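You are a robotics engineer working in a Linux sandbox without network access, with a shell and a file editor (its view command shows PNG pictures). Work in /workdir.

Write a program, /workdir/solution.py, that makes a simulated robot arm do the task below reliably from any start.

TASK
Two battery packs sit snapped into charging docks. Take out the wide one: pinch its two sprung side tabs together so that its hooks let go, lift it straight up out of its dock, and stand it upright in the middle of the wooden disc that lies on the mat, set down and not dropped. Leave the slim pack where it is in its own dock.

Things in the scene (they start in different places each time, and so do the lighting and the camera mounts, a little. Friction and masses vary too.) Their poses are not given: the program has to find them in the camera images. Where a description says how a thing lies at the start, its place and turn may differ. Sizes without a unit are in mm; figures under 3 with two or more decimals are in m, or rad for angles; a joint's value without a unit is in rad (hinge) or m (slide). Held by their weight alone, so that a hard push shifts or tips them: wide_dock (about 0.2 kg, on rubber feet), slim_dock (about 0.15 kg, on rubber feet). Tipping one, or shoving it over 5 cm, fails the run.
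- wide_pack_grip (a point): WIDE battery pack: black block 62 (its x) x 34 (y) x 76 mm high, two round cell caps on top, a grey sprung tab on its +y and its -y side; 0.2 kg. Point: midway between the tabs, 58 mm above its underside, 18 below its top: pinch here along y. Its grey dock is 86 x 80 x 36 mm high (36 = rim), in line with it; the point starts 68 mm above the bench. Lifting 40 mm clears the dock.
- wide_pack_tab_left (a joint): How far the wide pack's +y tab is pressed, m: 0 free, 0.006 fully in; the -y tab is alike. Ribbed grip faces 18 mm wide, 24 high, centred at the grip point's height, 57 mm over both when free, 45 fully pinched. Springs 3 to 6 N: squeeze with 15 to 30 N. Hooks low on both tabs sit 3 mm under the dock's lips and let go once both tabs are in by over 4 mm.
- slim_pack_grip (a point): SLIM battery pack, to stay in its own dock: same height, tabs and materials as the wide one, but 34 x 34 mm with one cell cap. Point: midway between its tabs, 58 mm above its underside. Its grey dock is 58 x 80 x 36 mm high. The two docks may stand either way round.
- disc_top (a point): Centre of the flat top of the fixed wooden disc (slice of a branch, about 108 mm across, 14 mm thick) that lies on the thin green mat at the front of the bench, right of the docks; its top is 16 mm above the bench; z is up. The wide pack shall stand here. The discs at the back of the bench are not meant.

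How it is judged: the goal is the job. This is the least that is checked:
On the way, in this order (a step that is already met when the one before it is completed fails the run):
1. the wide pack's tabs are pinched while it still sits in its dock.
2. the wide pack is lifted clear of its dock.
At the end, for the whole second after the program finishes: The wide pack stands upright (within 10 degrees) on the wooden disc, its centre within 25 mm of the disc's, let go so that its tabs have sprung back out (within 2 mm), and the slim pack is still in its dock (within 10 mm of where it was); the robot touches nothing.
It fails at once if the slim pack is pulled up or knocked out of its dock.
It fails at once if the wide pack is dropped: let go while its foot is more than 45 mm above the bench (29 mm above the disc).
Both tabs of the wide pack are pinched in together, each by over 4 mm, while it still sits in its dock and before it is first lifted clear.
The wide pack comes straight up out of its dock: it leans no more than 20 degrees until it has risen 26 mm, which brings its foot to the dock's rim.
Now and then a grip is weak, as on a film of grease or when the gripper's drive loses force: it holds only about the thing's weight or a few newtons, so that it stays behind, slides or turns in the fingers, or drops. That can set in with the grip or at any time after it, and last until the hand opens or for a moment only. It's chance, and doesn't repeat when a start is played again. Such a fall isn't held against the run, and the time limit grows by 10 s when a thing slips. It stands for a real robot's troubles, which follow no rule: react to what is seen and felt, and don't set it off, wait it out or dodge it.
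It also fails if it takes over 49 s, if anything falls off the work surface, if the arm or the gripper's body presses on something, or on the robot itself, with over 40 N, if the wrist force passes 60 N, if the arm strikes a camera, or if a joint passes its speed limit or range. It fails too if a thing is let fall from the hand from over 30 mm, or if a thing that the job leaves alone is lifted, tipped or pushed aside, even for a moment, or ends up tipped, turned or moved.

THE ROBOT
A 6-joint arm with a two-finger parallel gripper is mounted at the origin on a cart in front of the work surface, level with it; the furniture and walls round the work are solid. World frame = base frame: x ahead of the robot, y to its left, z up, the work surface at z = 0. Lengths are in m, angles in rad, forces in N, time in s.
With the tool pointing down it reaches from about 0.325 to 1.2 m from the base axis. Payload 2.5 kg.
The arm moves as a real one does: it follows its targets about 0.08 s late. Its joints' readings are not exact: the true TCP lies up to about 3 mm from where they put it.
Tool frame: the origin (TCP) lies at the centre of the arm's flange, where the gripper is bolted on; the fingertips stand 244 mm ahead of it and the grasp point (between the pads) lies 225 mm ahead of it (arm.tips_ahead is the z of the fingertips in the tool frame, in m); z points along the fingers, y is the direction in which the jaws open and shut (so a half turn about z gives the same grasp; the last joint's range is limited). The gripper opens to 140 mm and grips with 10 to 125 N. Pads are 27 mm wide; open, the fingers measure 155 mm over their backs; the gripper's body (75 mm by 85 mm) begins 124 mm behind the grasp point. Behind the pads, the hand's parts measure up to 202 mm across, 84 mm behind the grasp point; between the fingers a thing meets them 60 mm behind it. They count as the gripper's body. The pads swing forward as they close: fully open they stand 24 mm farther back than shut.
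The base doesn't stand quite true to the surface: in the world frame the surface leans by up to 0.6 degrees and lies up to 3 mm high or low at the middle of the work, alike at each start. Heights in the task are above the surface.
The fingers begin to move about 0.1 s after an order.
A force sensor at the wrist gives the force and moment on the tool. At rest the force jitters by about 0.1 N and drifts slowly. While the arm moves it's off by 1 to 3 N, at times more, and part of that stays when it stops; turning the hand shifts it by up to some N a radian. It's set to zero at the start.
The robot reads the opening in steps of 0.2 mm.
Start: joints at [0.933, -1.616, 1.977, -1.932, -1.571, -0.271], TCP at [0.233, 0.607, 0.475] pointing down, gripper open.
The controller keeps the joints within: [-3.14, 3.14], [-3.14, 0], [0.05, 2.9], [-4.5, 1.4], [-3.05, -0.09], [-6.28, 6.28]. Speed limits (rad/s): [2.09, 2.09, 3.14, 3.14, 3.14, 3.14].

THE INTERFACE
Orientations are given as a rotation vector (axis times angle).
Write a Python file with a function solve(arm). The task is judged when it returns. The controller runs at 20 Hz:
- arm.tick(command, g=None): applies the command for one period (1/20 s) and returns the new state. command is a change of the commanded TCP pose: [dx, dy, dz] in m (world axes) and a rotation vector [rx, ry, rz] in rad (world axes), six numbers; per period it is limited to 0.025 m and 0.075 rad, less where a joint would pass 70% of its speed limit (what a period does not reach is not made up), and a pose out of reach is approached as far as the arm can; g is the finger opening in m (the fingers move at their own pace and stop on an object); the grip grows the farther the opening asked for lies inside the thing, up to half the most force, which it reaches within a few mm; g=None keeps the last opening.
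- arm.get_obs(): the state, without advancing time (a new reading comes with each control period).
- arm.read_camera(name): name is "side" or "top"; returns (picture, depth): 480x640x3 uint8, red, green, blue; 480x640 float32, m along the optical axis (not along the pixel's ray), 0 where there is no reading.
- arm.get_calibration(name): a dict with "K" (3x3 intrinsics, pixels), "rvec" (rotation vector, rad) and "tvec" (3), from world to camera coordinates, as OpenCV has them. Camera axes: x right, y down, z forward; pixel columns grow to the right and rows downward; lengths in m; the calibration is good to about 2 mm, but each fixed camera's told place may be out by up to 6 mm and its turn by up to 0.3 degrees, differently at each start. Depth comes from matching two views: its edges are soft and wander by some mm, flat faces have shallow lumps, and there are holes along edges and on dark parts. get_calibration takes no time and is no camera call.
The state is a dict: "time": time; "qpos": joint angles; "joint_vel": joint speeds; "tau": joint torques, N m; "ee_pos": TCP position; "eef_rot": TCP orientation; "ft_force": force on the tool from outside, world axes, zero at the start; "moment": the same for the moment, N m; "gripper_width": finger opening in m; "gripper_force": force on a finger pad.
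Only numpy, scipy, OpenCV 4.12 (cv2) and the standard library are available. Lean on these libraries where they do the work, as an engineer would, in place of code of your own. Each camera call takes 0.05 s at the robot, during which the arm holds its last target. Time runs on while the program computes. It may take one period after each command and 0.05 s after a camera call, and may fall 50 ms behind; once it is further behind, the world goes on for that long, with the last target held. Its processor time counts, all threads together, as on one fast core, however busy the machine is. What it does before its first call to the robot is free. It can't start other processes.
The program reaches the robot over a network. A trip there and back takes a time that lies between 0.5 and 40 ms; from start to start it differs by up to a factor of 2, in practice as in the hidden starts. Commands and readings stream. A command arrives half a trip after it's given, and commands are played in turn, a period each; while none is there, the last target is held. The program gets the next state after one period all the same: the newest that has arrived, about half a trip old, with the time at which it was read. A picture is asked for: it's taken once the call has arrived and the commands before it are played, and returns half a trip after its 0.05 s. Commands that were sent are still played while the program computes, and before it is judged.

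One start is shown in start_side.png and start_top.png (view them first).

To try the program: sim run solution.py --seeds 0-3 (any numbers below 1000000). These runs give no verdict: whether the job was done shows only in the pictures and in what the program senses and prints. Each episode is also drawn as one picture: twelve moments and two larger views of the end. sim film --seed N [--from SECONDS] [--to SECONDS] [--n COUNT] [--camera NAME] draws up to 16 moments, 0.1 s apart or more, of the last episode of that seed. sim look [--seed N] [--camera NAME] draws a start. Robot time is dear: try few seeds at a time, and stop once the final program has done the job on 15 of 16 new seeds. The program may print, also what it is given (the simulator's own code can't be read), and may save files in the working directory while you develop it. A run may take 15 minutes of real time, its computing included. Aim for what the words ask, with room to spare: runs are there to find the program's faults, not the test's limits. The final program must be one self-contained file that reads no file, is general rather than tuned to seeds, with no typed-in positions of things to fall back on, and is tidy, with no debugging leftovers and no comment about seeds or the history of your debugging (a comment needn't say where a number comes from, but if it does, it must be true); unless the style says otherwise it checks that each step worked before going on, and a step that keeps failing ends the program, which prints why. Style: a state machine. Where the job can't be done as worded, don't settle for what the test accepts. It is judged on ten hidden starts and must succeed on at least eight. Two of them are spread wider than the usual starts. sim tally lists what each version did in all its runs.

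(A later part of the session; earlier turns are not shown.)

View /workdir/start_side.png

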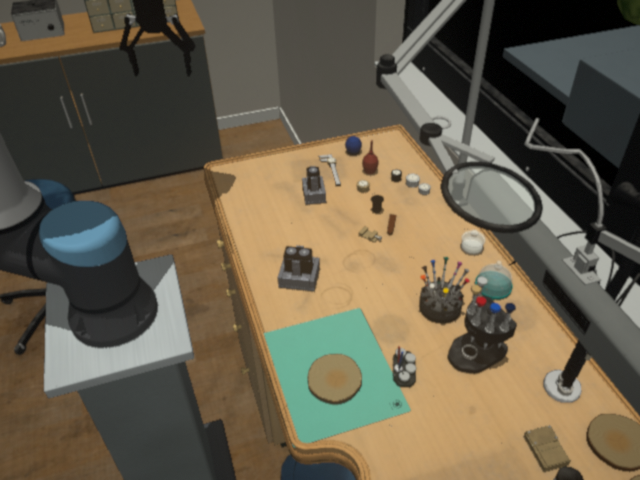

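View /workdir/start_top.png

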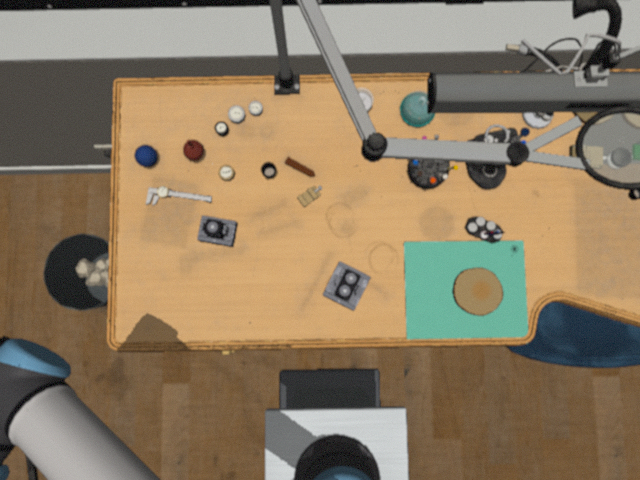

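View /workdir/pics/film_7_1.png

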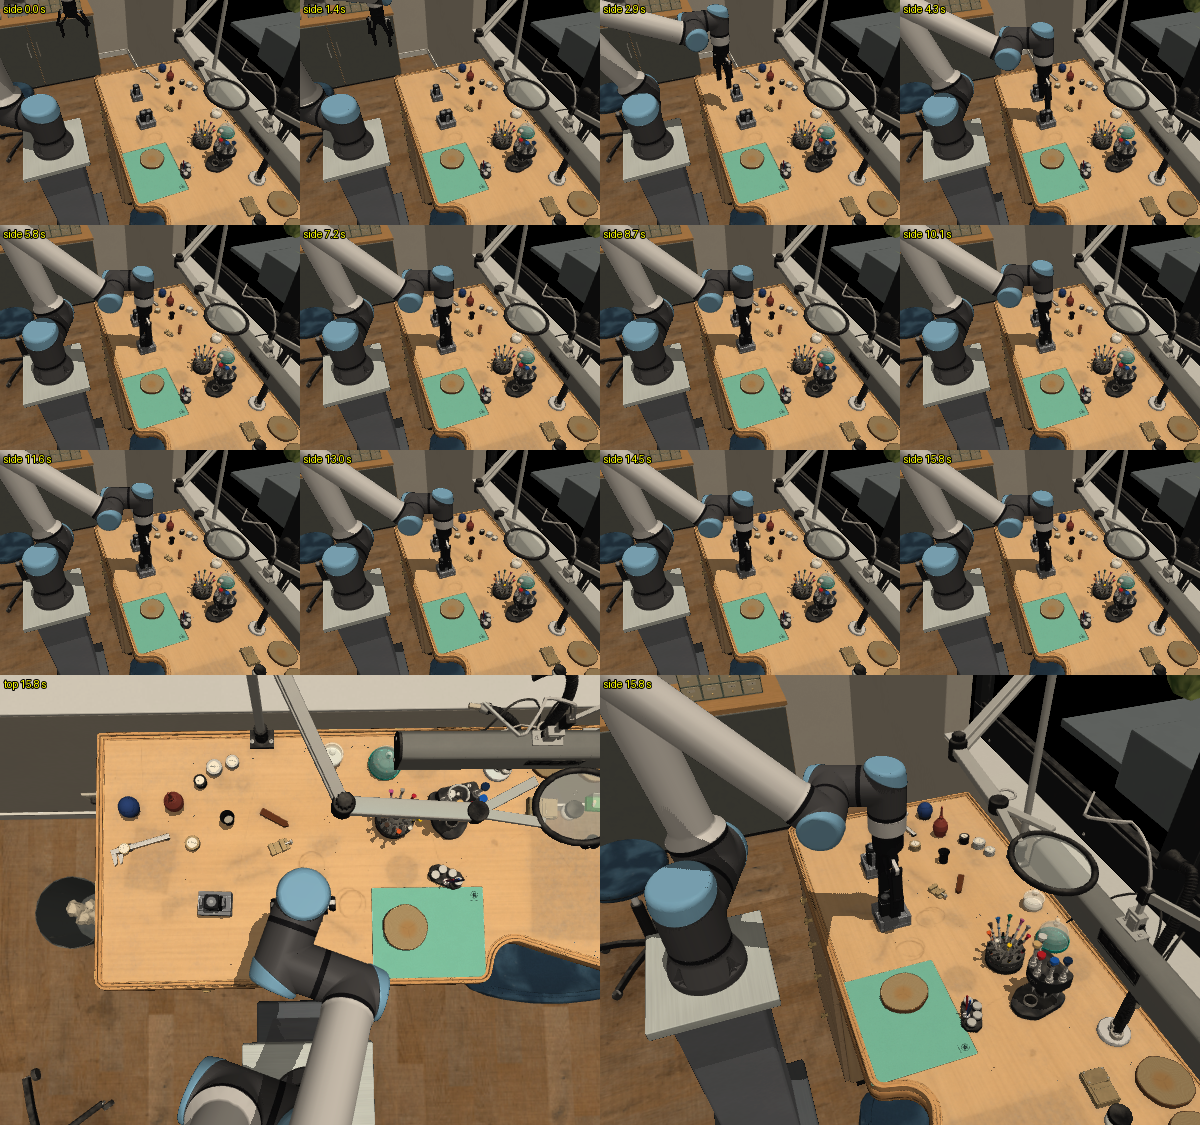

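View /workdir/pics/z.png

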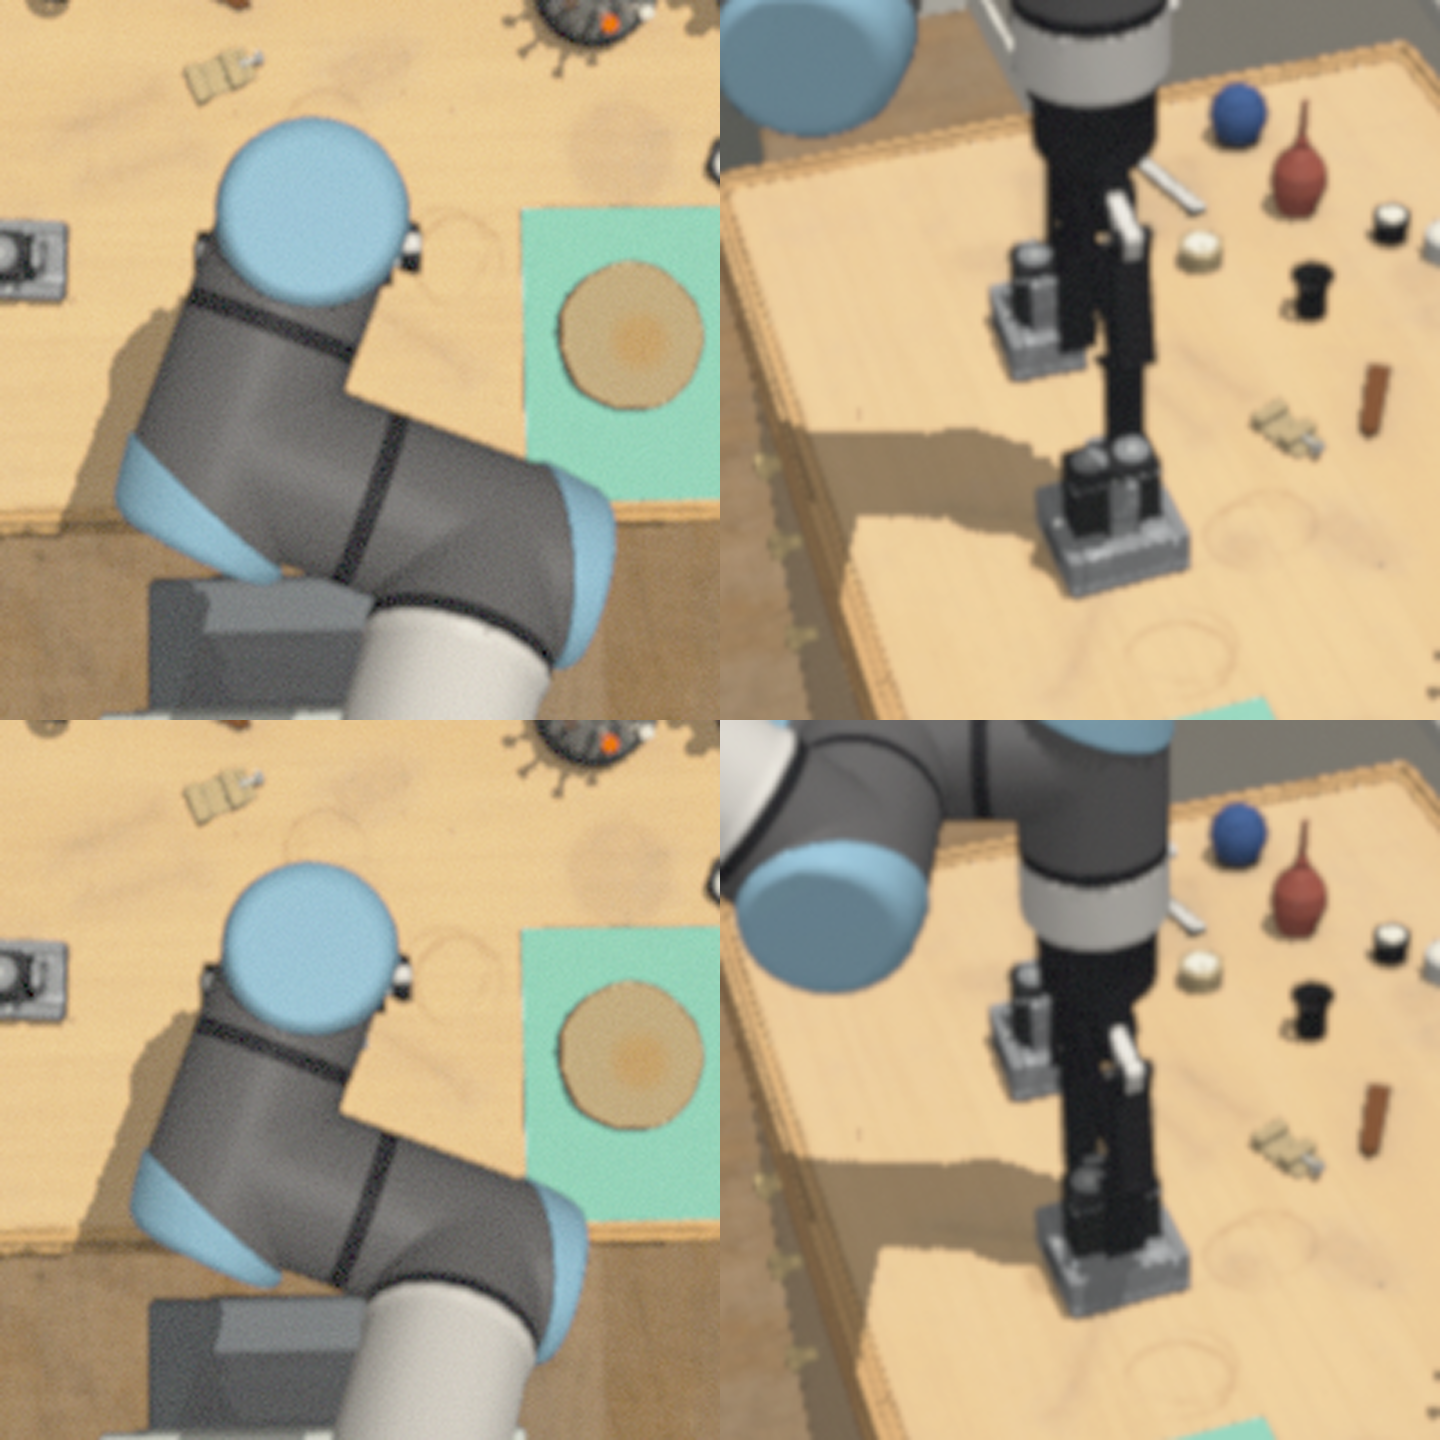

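```bash
cd /workdir; cat > solution.py <<'E'
"""Take the wide battery pack out of its dock and stand it on the wooden disc.

A state machine: LOOK, APPROACH, CENTRE, PINCH, LIFT, CARRY, SET_DOWN, RELEASE and LOOK
again, which ends the job once the pack is seen standing on the disc.  A step that goes
wrong lets go safely and returns to LOOK; one that keeps going wrong ends the program.
Lengths are in m, angles in rad, forces in N.
"""
from collections import Counter, namedtuple

import cv2
import numpy as np
from scipy import ndimage, optimize, sparse
from scipy.sparse.csgraph import dijkstra
from scipy.spatial.transform import Rotation

# The things
PACK_HEIGHT = 0.076
GRIP_HEIGHT = 0.058         # grip point above the pack's foot
TABS_FREE = 0.057           # width over both tabs
TABS_UNHOOKED = 0.047       # each tab in by 5 mm
CAP_PITCH, CAP_RADIUS = 0.030, 0.0115
DOCK_FLOOR, DOCK_RIM = 0.010, 0.036
DISC_TOP, DISC_RADIUS = 0.016, 0.054

# The robot
DT = 0.05
GRASP_AHEAD = 0.225
SENSOR_LEVER = 0.325        # from the point the moment refers to, to the pads
PAD_SWING = 0.14            # advance of the pads per unit of closing, near the pack's width
WRIST_CAP_BEHIND = 0.160    # rim of the round blue wrist cap, behind the flange
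WRIST_CAP_RADIUS = 0.045
MIN_REACH = 0.345

# The job
OPEN = 0.088
SQUEEZE = 22.0
TRAVEL_Z = 0.16             # grasp point height at which the empty hand clears the packs
CLEARANCE = 0.034           # under the carried pack, which may have slid down in the fingers
PLACE_TOLERANCE = 0.015
MAX_FAILURES = 4
WORK_X, WORK_Y = (0.25, 0.85), (-0.65, 0.60)
CELL = 0.01
UP = np.array([0.0, 0.0, 1.0])

Pack = namedtuple("Pack", "xy yaw foot")


class StepFailed(Exception):
    """A step did not work; carries the reason and the state that deals with it."""

    def __init__(self, reason, recovery):
        super().__init__(reason)
        self.recovery = recovery


# ---------------------------------------------------------------- seeing

def flat_grid(xs, ys, z, origin=(0.0, 0.0), yaw=0.0):
    """World points of a level grid, indexed [x, y], turned by yaw about its origin."""
    x, y = np.meshgrid(xs, ys, indexing="ij")
    c, s = np.cos(yaw), np.sin(yaw)
    return np.stack([origin[0] + c * x - s * y, origin[1] + s * x + c * y,
                     np.full(x.shape, z)], axis=-1)


class View:
    """A few averaged frames of the top camera, with each pixel's place in the world."""

    def __init__(self, arm, count=3):
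        pictures, depths = zip(*(arm.read_camera("top") for _ in range(count)))
        calibration = arm.get_calibration("top")
        self.K, self.t = calibration["K"], calibration["tvec"]
        self.R = cv2.Rodrigues(calibration["rvec"])[0]
        self.eye = -self.R.T @ self.t
        self.rgb = np.mean(pictures, axis=0, dtype=np.float32)
        self.grey = self.rgb.mean(axis=2)
        readings = np.count_nonzero(depths, axis=0)
        depth = np.sum(depths, axis=0) / np.maximum(readings, 1)
        self.valid = readings > 0
        v, u = np.indices(depth.shape)
        rays = np.dstack([u, v, np.ones_like(u)]) @ (np.linalg.inv(self.K).T @ self.R)
        self.points = self.eye + rays * depth[..., None]
        x, y, z = np.moveaxis(self.points, -1, 0)
        self.in_work = (self.valid & (x > WORK_X[0]) & (x < WORK_X[1])
                        & (y > WORK_Y[0]) & (y < WORK_Y[1]))
        self.plane = self._fit_bench(self.points[self.in_work & (np.abs(z) < 0.03)][::10])
        self.height = z - (self.plane[0] * x + self.plane[1] * y + self.plane[2])

    @staticmethod
    def _fit_bench(points):
        design = np.column_stack([points[:, :2], np.ones(len(points))])
        keep = np.ones(len(points), bool)
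        for tolerance in (0.010, 0.006, 0.004, 0.004):
            plane = np.linalg.lstsq(design[keep], points[keep, 2], rcond=None)[0]
            keep = np.abs(design @ plane - points[:, 2]) < tolerance
        return plane

    def sample(self, image, points):
        """The image's values at a grid of world points."""
        projected = (points @ self.R.T + self.t) @ self.K.T
        uv = (projected[..., :2] / projected[..., 2:]).astype(np.float32)
        return cv2.remap(image, uv[..., 0], uv[..., 1], cv2.INTER_CUBIC)

    def tint(self, channel, against):
        """How much one colour outweighs another, whatever the brightness."""
        return (self.rgb[..., channel] - self.rgb[..., against]) / (3 * self.grey + 30)

    def blobs(self, low, high, min_pixels):
        """Point sets of the connected things whose height lies in a band."""
        labels, _ = ndimage.label(self.in_work & (self.height > low) & (self.height < high))
        sizes = np.bincount(labels.ravel())
        return [labels == k for k in np.flatnonzero(sizes >= min_pixels) if k]


def match_caps(view, near, z):
    """Fit the wide pack's top (two bright caps on black); returns score, xy and yaw."""
    step, search = 0.0015, 14
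    xs, ys = np.arange(-19, 20) * step, np.arange(-10, 11) * step
    from_cap = np.hypot(np.abs(xs)[:, None] - CAP_PITCH / 2, ys)
    template = (1 / (1 + np.exp((from_cap - CAP_RADIUS) / 0.0012))).astype(np.float32)

    def scores(pose, margin):
        pad = [np.arange(-(len(a) // 2) - margin, len(a) // 2 + margin + 1) * step for a in (xs, ys)]
        grid = flat_grid(*pad, z, pose[:2], pose[2])
        result = cv2.matchTemplate(view.sample(view.grey, grid), template, cv2.TM_CCOEFF_NORMED)
        i, j = np.unravel_index(result.argmax(), result.shape)
        return result[i, j], (*grid[i + len(xs) // 2, j + len(ys) // 2, :2], pose[2])

    coarse = np.array(max(scores((*near, yaw), search) for yaw in np.arange(0, np.pi, np.pi / 18))[1])
    scale = np.array([0.001, 0.001, 0.05])
    fine = optimize.minimize(
        lambda d: -scores(coarse + d * scale, 0)[0], np.zeros(3), method="Nelder-Mead",
        options={"initial_simplex": np.vstack([np.zeros(3), np.eye(3)]), "xatol": 0.03})
    pose = coarse + fine.x * scale
    return -fine.fun, pose[:2], pose[2]


def find_upright_pack(view):
    """Centre and yaw of the wide pack if it stands upright, else None."""
    fits = [match_caps(view, view.points[blob].mean(axis=0)[:2], DOCK_FLOOR + PACK_HEIGHT)
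            for blob in view.blobs(0.05, 0.12, 120)]
    score, xy, yaw = max(fits, key=lambda fit: fit[0], default=(0.0, None, None))
    return (xy, yaw) if score > 0.82 else None


def find_disc(view):
    """Centre of the raised, not green circle that the green mat surrounds, else None."""
    step = 0.002
    grid = flat_grid(np.arange(*WORK_X, step), np.arange(*WORK_Y, step), DISC_TOP)
    tint = view.tint(1, 0)
    bench_tint = np.median(tint[view.in_work & (np.abs(view.height) < 0.005)])
    green = (view.sample(tint, grid) > bench_tint + 0.08).astype(np.float32)
    radius = np.hypot(*np.mgrid[-32:33, -32:33]) * step
    inside = radius < DISC_RADIUS
    ring = ~inside & (radius < DISC_RADIUS + 0.008)
    score = cv2.filter2D(green, -1, ring / ring.sum() - 2 * inside / inside.sum())
    centre = grid[np.unravel_index(score.argmax(), score.shape)][:2]
    on_disc = view.valid & (np.linalg.norm(view.points[..., :2] - centre, axis=-1) < 0.04)
    if score.max() < 0.35 or not on_disc.any() or np.median(view.height[on_disc]) < DISC_TOP / 2:
        return None
    return centre


def camera_offset(view, flange):
    """What to add to places seen from above to get the robot's own, from the round blue
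    cap on the wrist of the downward hand; None if the cap is not seen whole."""
    step = 0.001
    span = np.arange(-0.08, 0.08, step)
    grid = flat_grid(span, span, flange[2] + WRIST_CAP_BEHIND, flange[:2])
    tint = view.sample(view.tint(2, 0), grid)
    middle = len(span) // 2
    cap_tint = np.median(tint[middle - 20:middle + 20, middle - 20:middle + 20])
    rim_tint = np.percentile(tint[[0, -1]], 90)
    labels, _ = ndimage.label(tint > (cap_tint + rim_tint) / 2)
    if not labels[middle, middle]:
        return None
    cap = ndimage.binary_fill_holes(labels == labels[middle, middle])
    radius = np.sqrt(cap.sum() / np.pi) * step
    offset = flange[:2] - grid[cap].mean(axis=0)[:2]
    print("DBG cap", radius, cap_tint, rim_tint, offset)
    if abs(radius - WRIST_CAP_RADIUS) > 0.003 or np.linalg.norm(offset) > 0.018:
        return None
    return offset


# ---------------------------------------------------------------- planning

def round_kernel(radius):
    cells = int(round(radius / CELL))
    return np.hypot(*np.mgrid[-cells:cells + 1, -cells:cells + 1]) <= cells + 0.3


def plan_carry(view, pack, goal):
    """Path (x, y, height of the foot) for the pack, low and round tall things if possible."""
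    corner = np.array([WORK_X[0], WORK_Y[0]])
    xy = flat_grid(np.arange(*WORK_X, CELL), np.arange(*WORK_Y, CELL), 0.0)[..., :2]
    shape = xy.shape[:2]

    def cell(points):
        index = np.clip(np.round((points - corner) / CELL).astype(int), 0, np.array(shape) - 1)
        return tuple(index.T)

    heights = cv2.medianBlur(np.where(view.valid, view.height, 0).astype(np.float32), 3)[view.in_work]
    cells = np.array(cell(view.points[view.in_work][:, :2]))
    low, overhead = np.full(shape, -1.0), np.zeros(shape, bool)
    is_low = heights < 0.15
    np.maximum.at(low, tuple(cells[:, is_low]), heights[is_low])
    overhead[tuple(cells[:, ~is_low])] = True
    own = np.linalg.norm(xy - pack.xy, axis=-1) < 0.06
    low[own] = DOCK_RIM if pack.foot == DOCK_FLOOR else pack.foot

    foot = np.maximum(ndimage.grey_dilation(low, footprint=round_kernel(0.05)), DISC_TOP) + CLEARANCE
    off_bench = ndimage.binary_opening(low < -0.03, np.ones((3, 3)))
    barred = (ndimage.binary_dilation(off_bench, round_kernel(0.06))
              | ndimage.binary_dilation(ndimage.binary_opening(overhead), round_kernel(0.09))
              | (np.linalg.norm(xy, axis=-1) < MIN_REACH))
    cost = (1 + 60 * ndimage.maximum_filter(foot - foot.min(), 3) + 50 * barred).ravel()

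    index = np.arange(cost.size).reshape(shape)
    pairs = [(index[:-1], index[1:], 1), (index[:, :-1], index[:, 1:], 1),
             (index[:-1, :-1], index[1:, 1:], 2 ** 0.5), (index[:-1, 1:], index[1:, :-1], 2 ** 0.5)]
    graph = sum(sparse.csr_matrix(((length * (cost[a] + cost[b])).ravel(), (a.ravel(), b.ravel())),
                                  shape=(cost.size, cost.size)) for a, b, length in pairs)
    _, onward = dijkstra(graph, directed=False, indices=index[cell(goal)], return_predecessors=True)
    nodes = [index[cell(pack.xy)]]
    while onward[nodes[-1]] >= 0:
        nodes.append(onward[nodes[-1]])

    rest = 8
    route = np.vstack([[pack.xy] * rest, xy.reshape(-1, 2)[nodes], [goal] * rest])
    route = ndimage.gaussian_filter1d(route, 2.5, axis=0, mode="nearest", truncate=3)
    profile = ndimage.maximum_filter1d(foot[cell(route)], 5)
    return np.column_stack([route, ndimage.gaussian_filter1d(profile, 2, mode="nearest")])


# ---------------------------------------------------------------- moving

def pointing_down(yaw):
    return Rotation.from_euler("xz", [np.pi, yaw])


class Hand:
    """Commands the grasp point, keeping track of the targets that were sent."""

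    def __init__(self, arm):
        self.arm = arm
        self.state = arm.get_obs()
        self.turn = Rotation.from_rotvec(self.state["eef_rot"])
        self.point = self.state["ee_pos"] + self.turn.apply(GRASP_AHEAD * UP)
        self.opening = self.state["gripper_width"]

    @property
    def width(self):
        return self.state["gripper_width"]

    @property
    def grip(self):
        return self.state["gripper_force"]

    @property
    def measured_point(self):
        return self.state["ee_pos"] + Rotation.from_rotvec(self.state["eef_rot"]).apply(GRASP_AHEAD * UP)

    @property
    def load(self):
        """Force on the fingers; sideways it comes from the moment, the quieter signal."""
        sideways = np.cross(self.state["moment"], -UP) / SENSOR_LEVER
        return sideways + UP * self.state["ft_force"][2]

    def step(self, point=None, turn=None):
        """One control period towards a nearby target."""
        point = self.point if point is None else np.array(point)
        turn = self.turn if turn is None else turn
        shift = point - self.point - GRASP_AHEAD * (turn.apply(UP) - self.turn.apply(UP))
        command = np.concatenate([shift, (turn * self.turn.inv()).as_rotvec()])
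        self.state = self.arm.tick(command, self.opening)
        self.point, self.turn = point, turn

    def rest(self, periods):
        """Hold still; returns the mean load."""
        loads = []
        for _ in range(periods):
            self.step()
            loads.append(self.load)
        return np.mean(loads, axis=0)

    def follow(self, path, speed, turn=None, watch=None):
        """Run along a path with smooth ramps, calling watch() after each period."""
        path = np.vstack([self.point, path])
        along = np.concatenate([[0], np.cumsum(np.linalg.norm(np.diff(path, axis=0), axis=1) + 1e-9)])
        start = self.turn
        spin = np.zeros(3) if turn is None else (turn * start.inv()).as_rotvec()
        periods = int(np.ceil(max(along[-1] / speed, np.linalg.norm(spin) / 1.0) / DT))
        pace = np.convolve(np.ones(periods), np.hanning(10 if along[-1] > 0.02 else 5)[1:-1])
        for share in np.cumsum(pace) / pace.sum():
            self.step([np.interp(share * along[-1], along, axis) for axis in path.T],
                      Rotation.from_rotvec(share * spin) * start)
            if watch:
                watch()

    def move(self, point, speed, turn=None, watch=None):
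        self.follow([point], speed, turn, watch)

    def nearest_grasp(self, yaw):
        """Of the two downward grasps at this yaw, the one that needs less turning."""
        return min(pointing_down(yaw), pointing_down(yaw + np.pi),
                   key=lambda turn: (turn * self.turn.inv()).magnitude())


# ---------------------------------------------------------------- the job

class Job:
    """Each state is a method that returns the next one, or None when the job is done."""

    def __init__(self, arm):
        self.arm = arm
        self.hand = Hand(arm)
        self.home = self.hand.point.copy()
        self.offset = np.zeros(2)       # robot's coordinates minus the top camera's
        self.view = self.disc = self.dock = self.pack = None
        self.grip_z = None              # hand height at which the pack was gripped

    def run(self):
        state, failures = self.look, Counter()
        while state:
            name = state.__name__.upper()
            print(f"DBG {self.hand.state['time']:.2f} {name}", self.hand.point.round(4))
            try:
                state = state()
            except StepFailed as failure:
                failures[name] += 1
                print(f"{self.hand.state['time']:.1f} s, {name}: {failure}")
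                if failures[name] >= MAX_FAILURES:
                    print(f"Giving up: {name} failed {MAX_FAILURES} times.")
                    return
                state = failure.recovery
        print("Done: the wide pack stands on the disc.")

    def rise_of_bench(self, start, end):
        return self.view.plane[:2] @ (end - start)

    def check_grip(self):
        if self.hand.grip < 1.0:
            raise StepFailed("the pack has left the fingers", self.release)

    def look(self):
        """Find the disc and the wide pack, and see whether the job is done."""
        self.view = View(self.arm)
        if self.disc is None:
            self.disc = find_disc(self.view)
            if self.disc is None:
                raise StepFailed("no disc seen on the mat", self.look)
        found = find_upright_pack(self.view)
        if found is None:
            raise StepFailed("no upright wide pack seen", self.look)
        xy, yaw = found
        if self.dock is None:
            self.dock = xy
        from_disc = np.linalg.norm(xy - self.disc)
        print("DBG seen", xy, yaw, self.disc, xy - self.disc)
        if from_disc < PLACE_TOLERANCE:
            return None
        if np.linalg.norm(xy - self.dock) < 0.03:
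            foot = DOCK_FLOOR
        else:
            foot = DISC_TOP if from_disc < DISC_RADIUS else 0.0
        self.pack = Pack(xy, yaw, foot)
        return self.approach

    def approach(self):
        """Hover over the pack, and correct the camera's offset by the sight of the wrist."""
        hand = self.hand
        hand.opening = OPEN
        hand.move([*(self.pack.xy + self.offset), TRAVEL_Z], 0.4, hand.nearest_grasp(self.pack.yaw))
        hand.rest(3)
        if np.linalg.norm(hand.measured_point - hand.point) > 0.005:
            hand.point = hand.measured_point
            raise StepFailed("the hand did not arrive over the pack", self.approach)
        offset = camera_offset(View(self.arm, 1), hand.state["ee_pos"])
        if offset is not None:
            self.offset = offset
        return self.centre

    def centre(self):
        """Straddle the pack, close until one finger feels a tab, and centre on the pack."""
        hand = self.hand
        bench = self.rise_of_bench(np.array([np.mean(WORK_X), 0.0]), self.pack.xy)
        target = np.array([*(self.pack.xy + self.offset), bench + self.pack.foot + GRIP_HEIGHT - 0.004])
        free = hand.rest(2)

        def watch():
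            if hand.load[2] - free[2] > 8:
                hand.move(hand.point + 0.02 * UP, 0.2)
                raise StepFailed("the fingers met something on the way down", self.release)

        hand.move([*target[:2], target[2] + 0.05], 0.2, watch=watch)
        hand.move(target, 0.08, watch=watch)
        hand.rest(4)
        free = hand.rest(3)
        across = hand.turn.apply([0, 1, 0])
        while True:
            hand.opening -= 0.001
            hand.step()
            push = (hand.load - free) @ across
            if abs(push) > 0.35 or hand.grip > 2.5:
                break
            if hand.width < TABS_UNHOOKED or hand.opening < 0.03:
                raise StepFailed("the fingers found no tabs", self.release)
        print("DBG touch", hand.width, push, hand.grip)
        hand.opening = hand.width
        gap = max(hand.width - TABS_FREE, 0.0)
        hand.move(hand.point + np.sign(push) * across * gap / 2, 0.03)
        self.free = free
        return self.pinch

    def pinch(self):
        """Squeeze the tabs in, with the arm yielding so that the dock is not pushed."""
        hand = self.hand
        across = hand.turn.apply([0, 1, 0])
        settled = 0
        for _ in range(70):
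            before = hand.width
            if hand.width > TABS_UNHOOKED:
                hand.opening -= 0.001
            else:
                hand.opening -= np.clip(0.00004 * (SQUEEZE - hand.grip), -0.0006, 0.0006)
            hand.opening = max(hand.opening, 0.036)
            load = hand.load - self.free
            give = across * np.clip(0.00004 * load @ across, -0.0003, 0.0003)
            give += UP * np.clip(0.000015 * (load[2] - 2.0), -0.0001, 0.0004)
            hand.step(hand.point + give)
            if hand.grip > 2.5:
                hand.point = hand.point
            settled = settled + 1 if hand.width < TABS_UNHOOKED and abs(hand.grip - SQUEEZE) < 3 else 0
            if settled >= 3:
                self.grip_z = hand.point[2]
                return self.lift
        raise StepFailed(f"the tabs did not go in (width {hand.width:.4f}, {hand.grip:.0f} N)", self.release)

    def lift(self):
        """Straight up, slowly while the hooks pass the dock's lips."""
        hand = self.hand
        self.route = plan_carry(self.view, self.pack, self.disc)
        start = hand.point.copy()

        def watch():
            self.check_grip()
            if hand.width > TABS_UNHOOKED or hand.grip < SQUEEZE / 2:
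                self.floor_z = self.grip_z
                raise StepFailed("the grip went slack", self.lower)

        hand.move(start + 0.006 * UP, 0.02, watch=watch)
        hand.move(start + (self.route[0, 2] - self.pack.foot) * UP, 0.1, watch=watch)
        hand.rest(2)
        watch()
        return self.carry

    def carry(self):
        hand = self.hand
        path = self.route.copy()
        path[:, 2] += self.grip_z - self.pack.foot + self.rise_of_bench(self.pack.xy, path[:, :2].T.T).T if False else 0
        path[:, 2] += self.grip_z - self.pack.foot + (path[:, :2] - self.pack.xy) @ self.view.plane[:2]
        path[:, :2] += hand.point[:2] - self.pack.xy
        self.floor_z = path[-1, 2] - self.route[-1, 2] + DISC_TOP
        hand.follow(path, 0.2, watch=self.check_grip)
        return self.lower

    def lower(self):
        """Go down until the pack is felt to stand, then ease off."""
        hand = self.hand
        hand.rest(3)
        free = hand.rest(2)[2]
        while hand.point[2] > self.floor_z - 0.008:
            speed = 0.016 if hand.point[2] > self.floor_z + 0.005 else 0.007
            hand.step(hand.point - speed * DT * UP)
            self.check_grip()
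            if hand.load[2] - free > 6:
                hand.step([*hand.point[:2], hand.measured_point[2] - 0.0002])
                print("DBG contact", hand.point[2] - self.floor_z)
                hand.rest(2)
                break
        return self.release

    def release(self):
        """Open, rise clear of the pack and move out of the camera's way."""
        hand = self.hand
        while hand.opening < TABS_FREE + 0.004:
            hand.opening += 0.003
            hand.step()
        hand.opening = OPEN - 0.008
        for _ in range(20):
            hand.step()
            if hand.width > hand.opening - 0.003:
                break
        else:
            raise StepFailed("the fingers did not open", self.release)
        hand.move([*hand.point[:2], max(TRAVEL_Z + 0.02, hand.point[2])], 0.2)
        bearing = min(np.arctan2(hand.point[1], hand.point[0]) + 1.0, np.arctan2(self.home[1], self.home[0]))
        hand.move([0.5 * np.cos(bearing), 0.5 * np.sin(bearing), hand.point[2]], 0.35)
        hand.rest(2)
        return self.look


def solve(arm):
    Job(arm).run()
E
cat > wrap.py <<'E'

import pickle as _pk, os as _os
_solve=solve
class _A:
    def __init__(s,a):s.a=a;s.log=[];s.ims=[];s.tips_ahead=a.tips_ahead
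    def tick(s,c,g=None):
        if 'inject' in globals():g=inject(s,g)
        o=s.a.tick(c,g);s.log.append((np.array(c),g,o));return o
    def get_obs(s):return s.a.get_obs()
    def get_calibration(s,n):return s.a.get_calibration(n)
    def read_camera(s,n):
        r=s.a.read_camera(n);s.ims.append((n,len(s.log),r));return r
def solve(arm):
    a=_A(arm)
    try:_solve(a)
    finally:
        cal={n:arm.get_calibration(n) for n in('top','side')}
        f='logs/%d.pkl'%(abs(cal['top']['tvec'][0])*1e7%100000)
        _pk.dump((a.log,a.ims,cal),open(f,'wb'));print(f)
E
cat > show.py <<'E'
import pickle,sys,numpy as np
from scipy.spatial.transform import Rotation as R
np.set_printoptions(suppress=True,linewidth=200)
log,ims,cal=pickle.load(open(f'logs/{sys.argv[1]}.pkl','rb'))
for c,g,o in log[::int(sys.argv[4]) if len(sys.argv)>4 else 1]:
    if float(sys.argv[2])<=o['time']<=float(sys.argv[3]):
        p=o['ee_pos']+R.from_rotvec(o['eef_rot']).apply([0,0,.225])
        print(f"{o['time']:.2f} g{g*1e3:.1f} w{o['gripper_width']*1e3:.1f} gf{o['gripper_force']:.1f}",(p*1e3).round(1),o['ft_force'].round(1),(np.cross(o['moment'],[0,0,-1])/.325).round(2)[:2])
E
mkdir -p logs; cat solution.py wrap.py > dev.py; sim run dev.py --seeds 0-1
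```

```text
seed 0: ran (21.67 s, 0.41 s of it while the program computed)
  peaks (forces smoothed over 0.04 s; joint_speed as a share of its limit): {'wrist_N': 11.93, 'joint_speed': 0.39}
  printed:
    DBG 0.00 LOOK [0.2331 0.6068 0.2501]
    DBG seen [0.62252505 0.33200016] 2.938589878029132 [ 0.396 -0.33 ] [0.22652505 0.66200016]
    DBG 0.00 APPROACH [0.2331 0.6068 0.2501]
    DBG cap 0.04548991723537012 0.15439323 0.0026691838 [-4.3720966e-03  3.4917705e-05]
    DBG 2.38 CENTRE [0.6225 0.332  0.16  ]
    DBG touch 0.058088 2.3558484218511024 1.0796959698200226
    DBG 6.30 PINCH [0.618  0.3315 0.0669]
    DBG 7.55 LIFT [0.6179 0.3306 0.0684]
    DBG 9.00 CARRY [0.6179 0.3306 0.1284]
    DBG 13.30 LOWER [ 0.3913 -0.3314  0.1053]
    DBG contact -0.0016844855681024673
    DBG 16.65 RELEASE [ 0.3913 -0.3314  0.0672]
    DBG 20.05 LOOK [0.478  0.1465 0.18  ]
    DBG seen [ 0.39232217 -0.33221705] 2.9349193315293602 [ 0.396 -0.33 ] [-0.00367783 -0.00221705]
    Done: the wide pack stands on the disc.
    logs/53421.pkl
seed 1: ran (18.97 s, 0.33 s of it while the program computed)
  peaks (forces smoothed over 0.04 s; joint_speed as a share of its limit): {'wrist_N': 12.37, 'joint_speed': 0.45}
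  printed:
    DBG 0.00 LOOK [0.2331 0.6068 0.2501]
    DBG seen [ 4.74107742e-01 -1.88372322e-04] 0.019541857912517304 [ 0.422 -0.236] [0.05210774 0.23581163]
    DBG 0.00 APPROACH [0.2331 0.6068 0.2501]
    DBG cap 0.044727817235643466 0.13059485 -0.016859256 [ 0.00511329 -0.00656261]
    DBG 2.55 CENTRE [ 4.741e-01 -2.000e-04  1.600e-01]
    DBG touch 0.055332 -0.1869996273278008 2.8215403854846954
    DBG 6.58 PINCH [ 0.4792 -0.0068  0.0641]
    DBG 7.67 LIFT [ 0.4792 -0.0064  0.0658]
    DBG 9.12 CARRY [ 0.4792 -0.0064  0.1258]
    DBG 10.78 LOWER [ 0.4271 -0.2423  0.105 ]
    DBG contact -0.00011754804852395773
    DBG 13.88 RELEASE [ 0.4271 -0.2423  0.0691]
    DBG 17.27 LOOK [0.4426 0.2327 0.18  ]
    DBG seen [ 0.42162172 -0.23595744] 0.019381035939328346 [ 0.422 -0.236] [-3.78283817e-04  4.25591471e-05]
    Done: the wide pack stands on the disc.
    logs/86401.pkl
seed 0 drawn, picture: /workdir/pics/film_9_0.png
seed 1 drawn, picture: /workdir/pics/film_9_1.png
2 run
```

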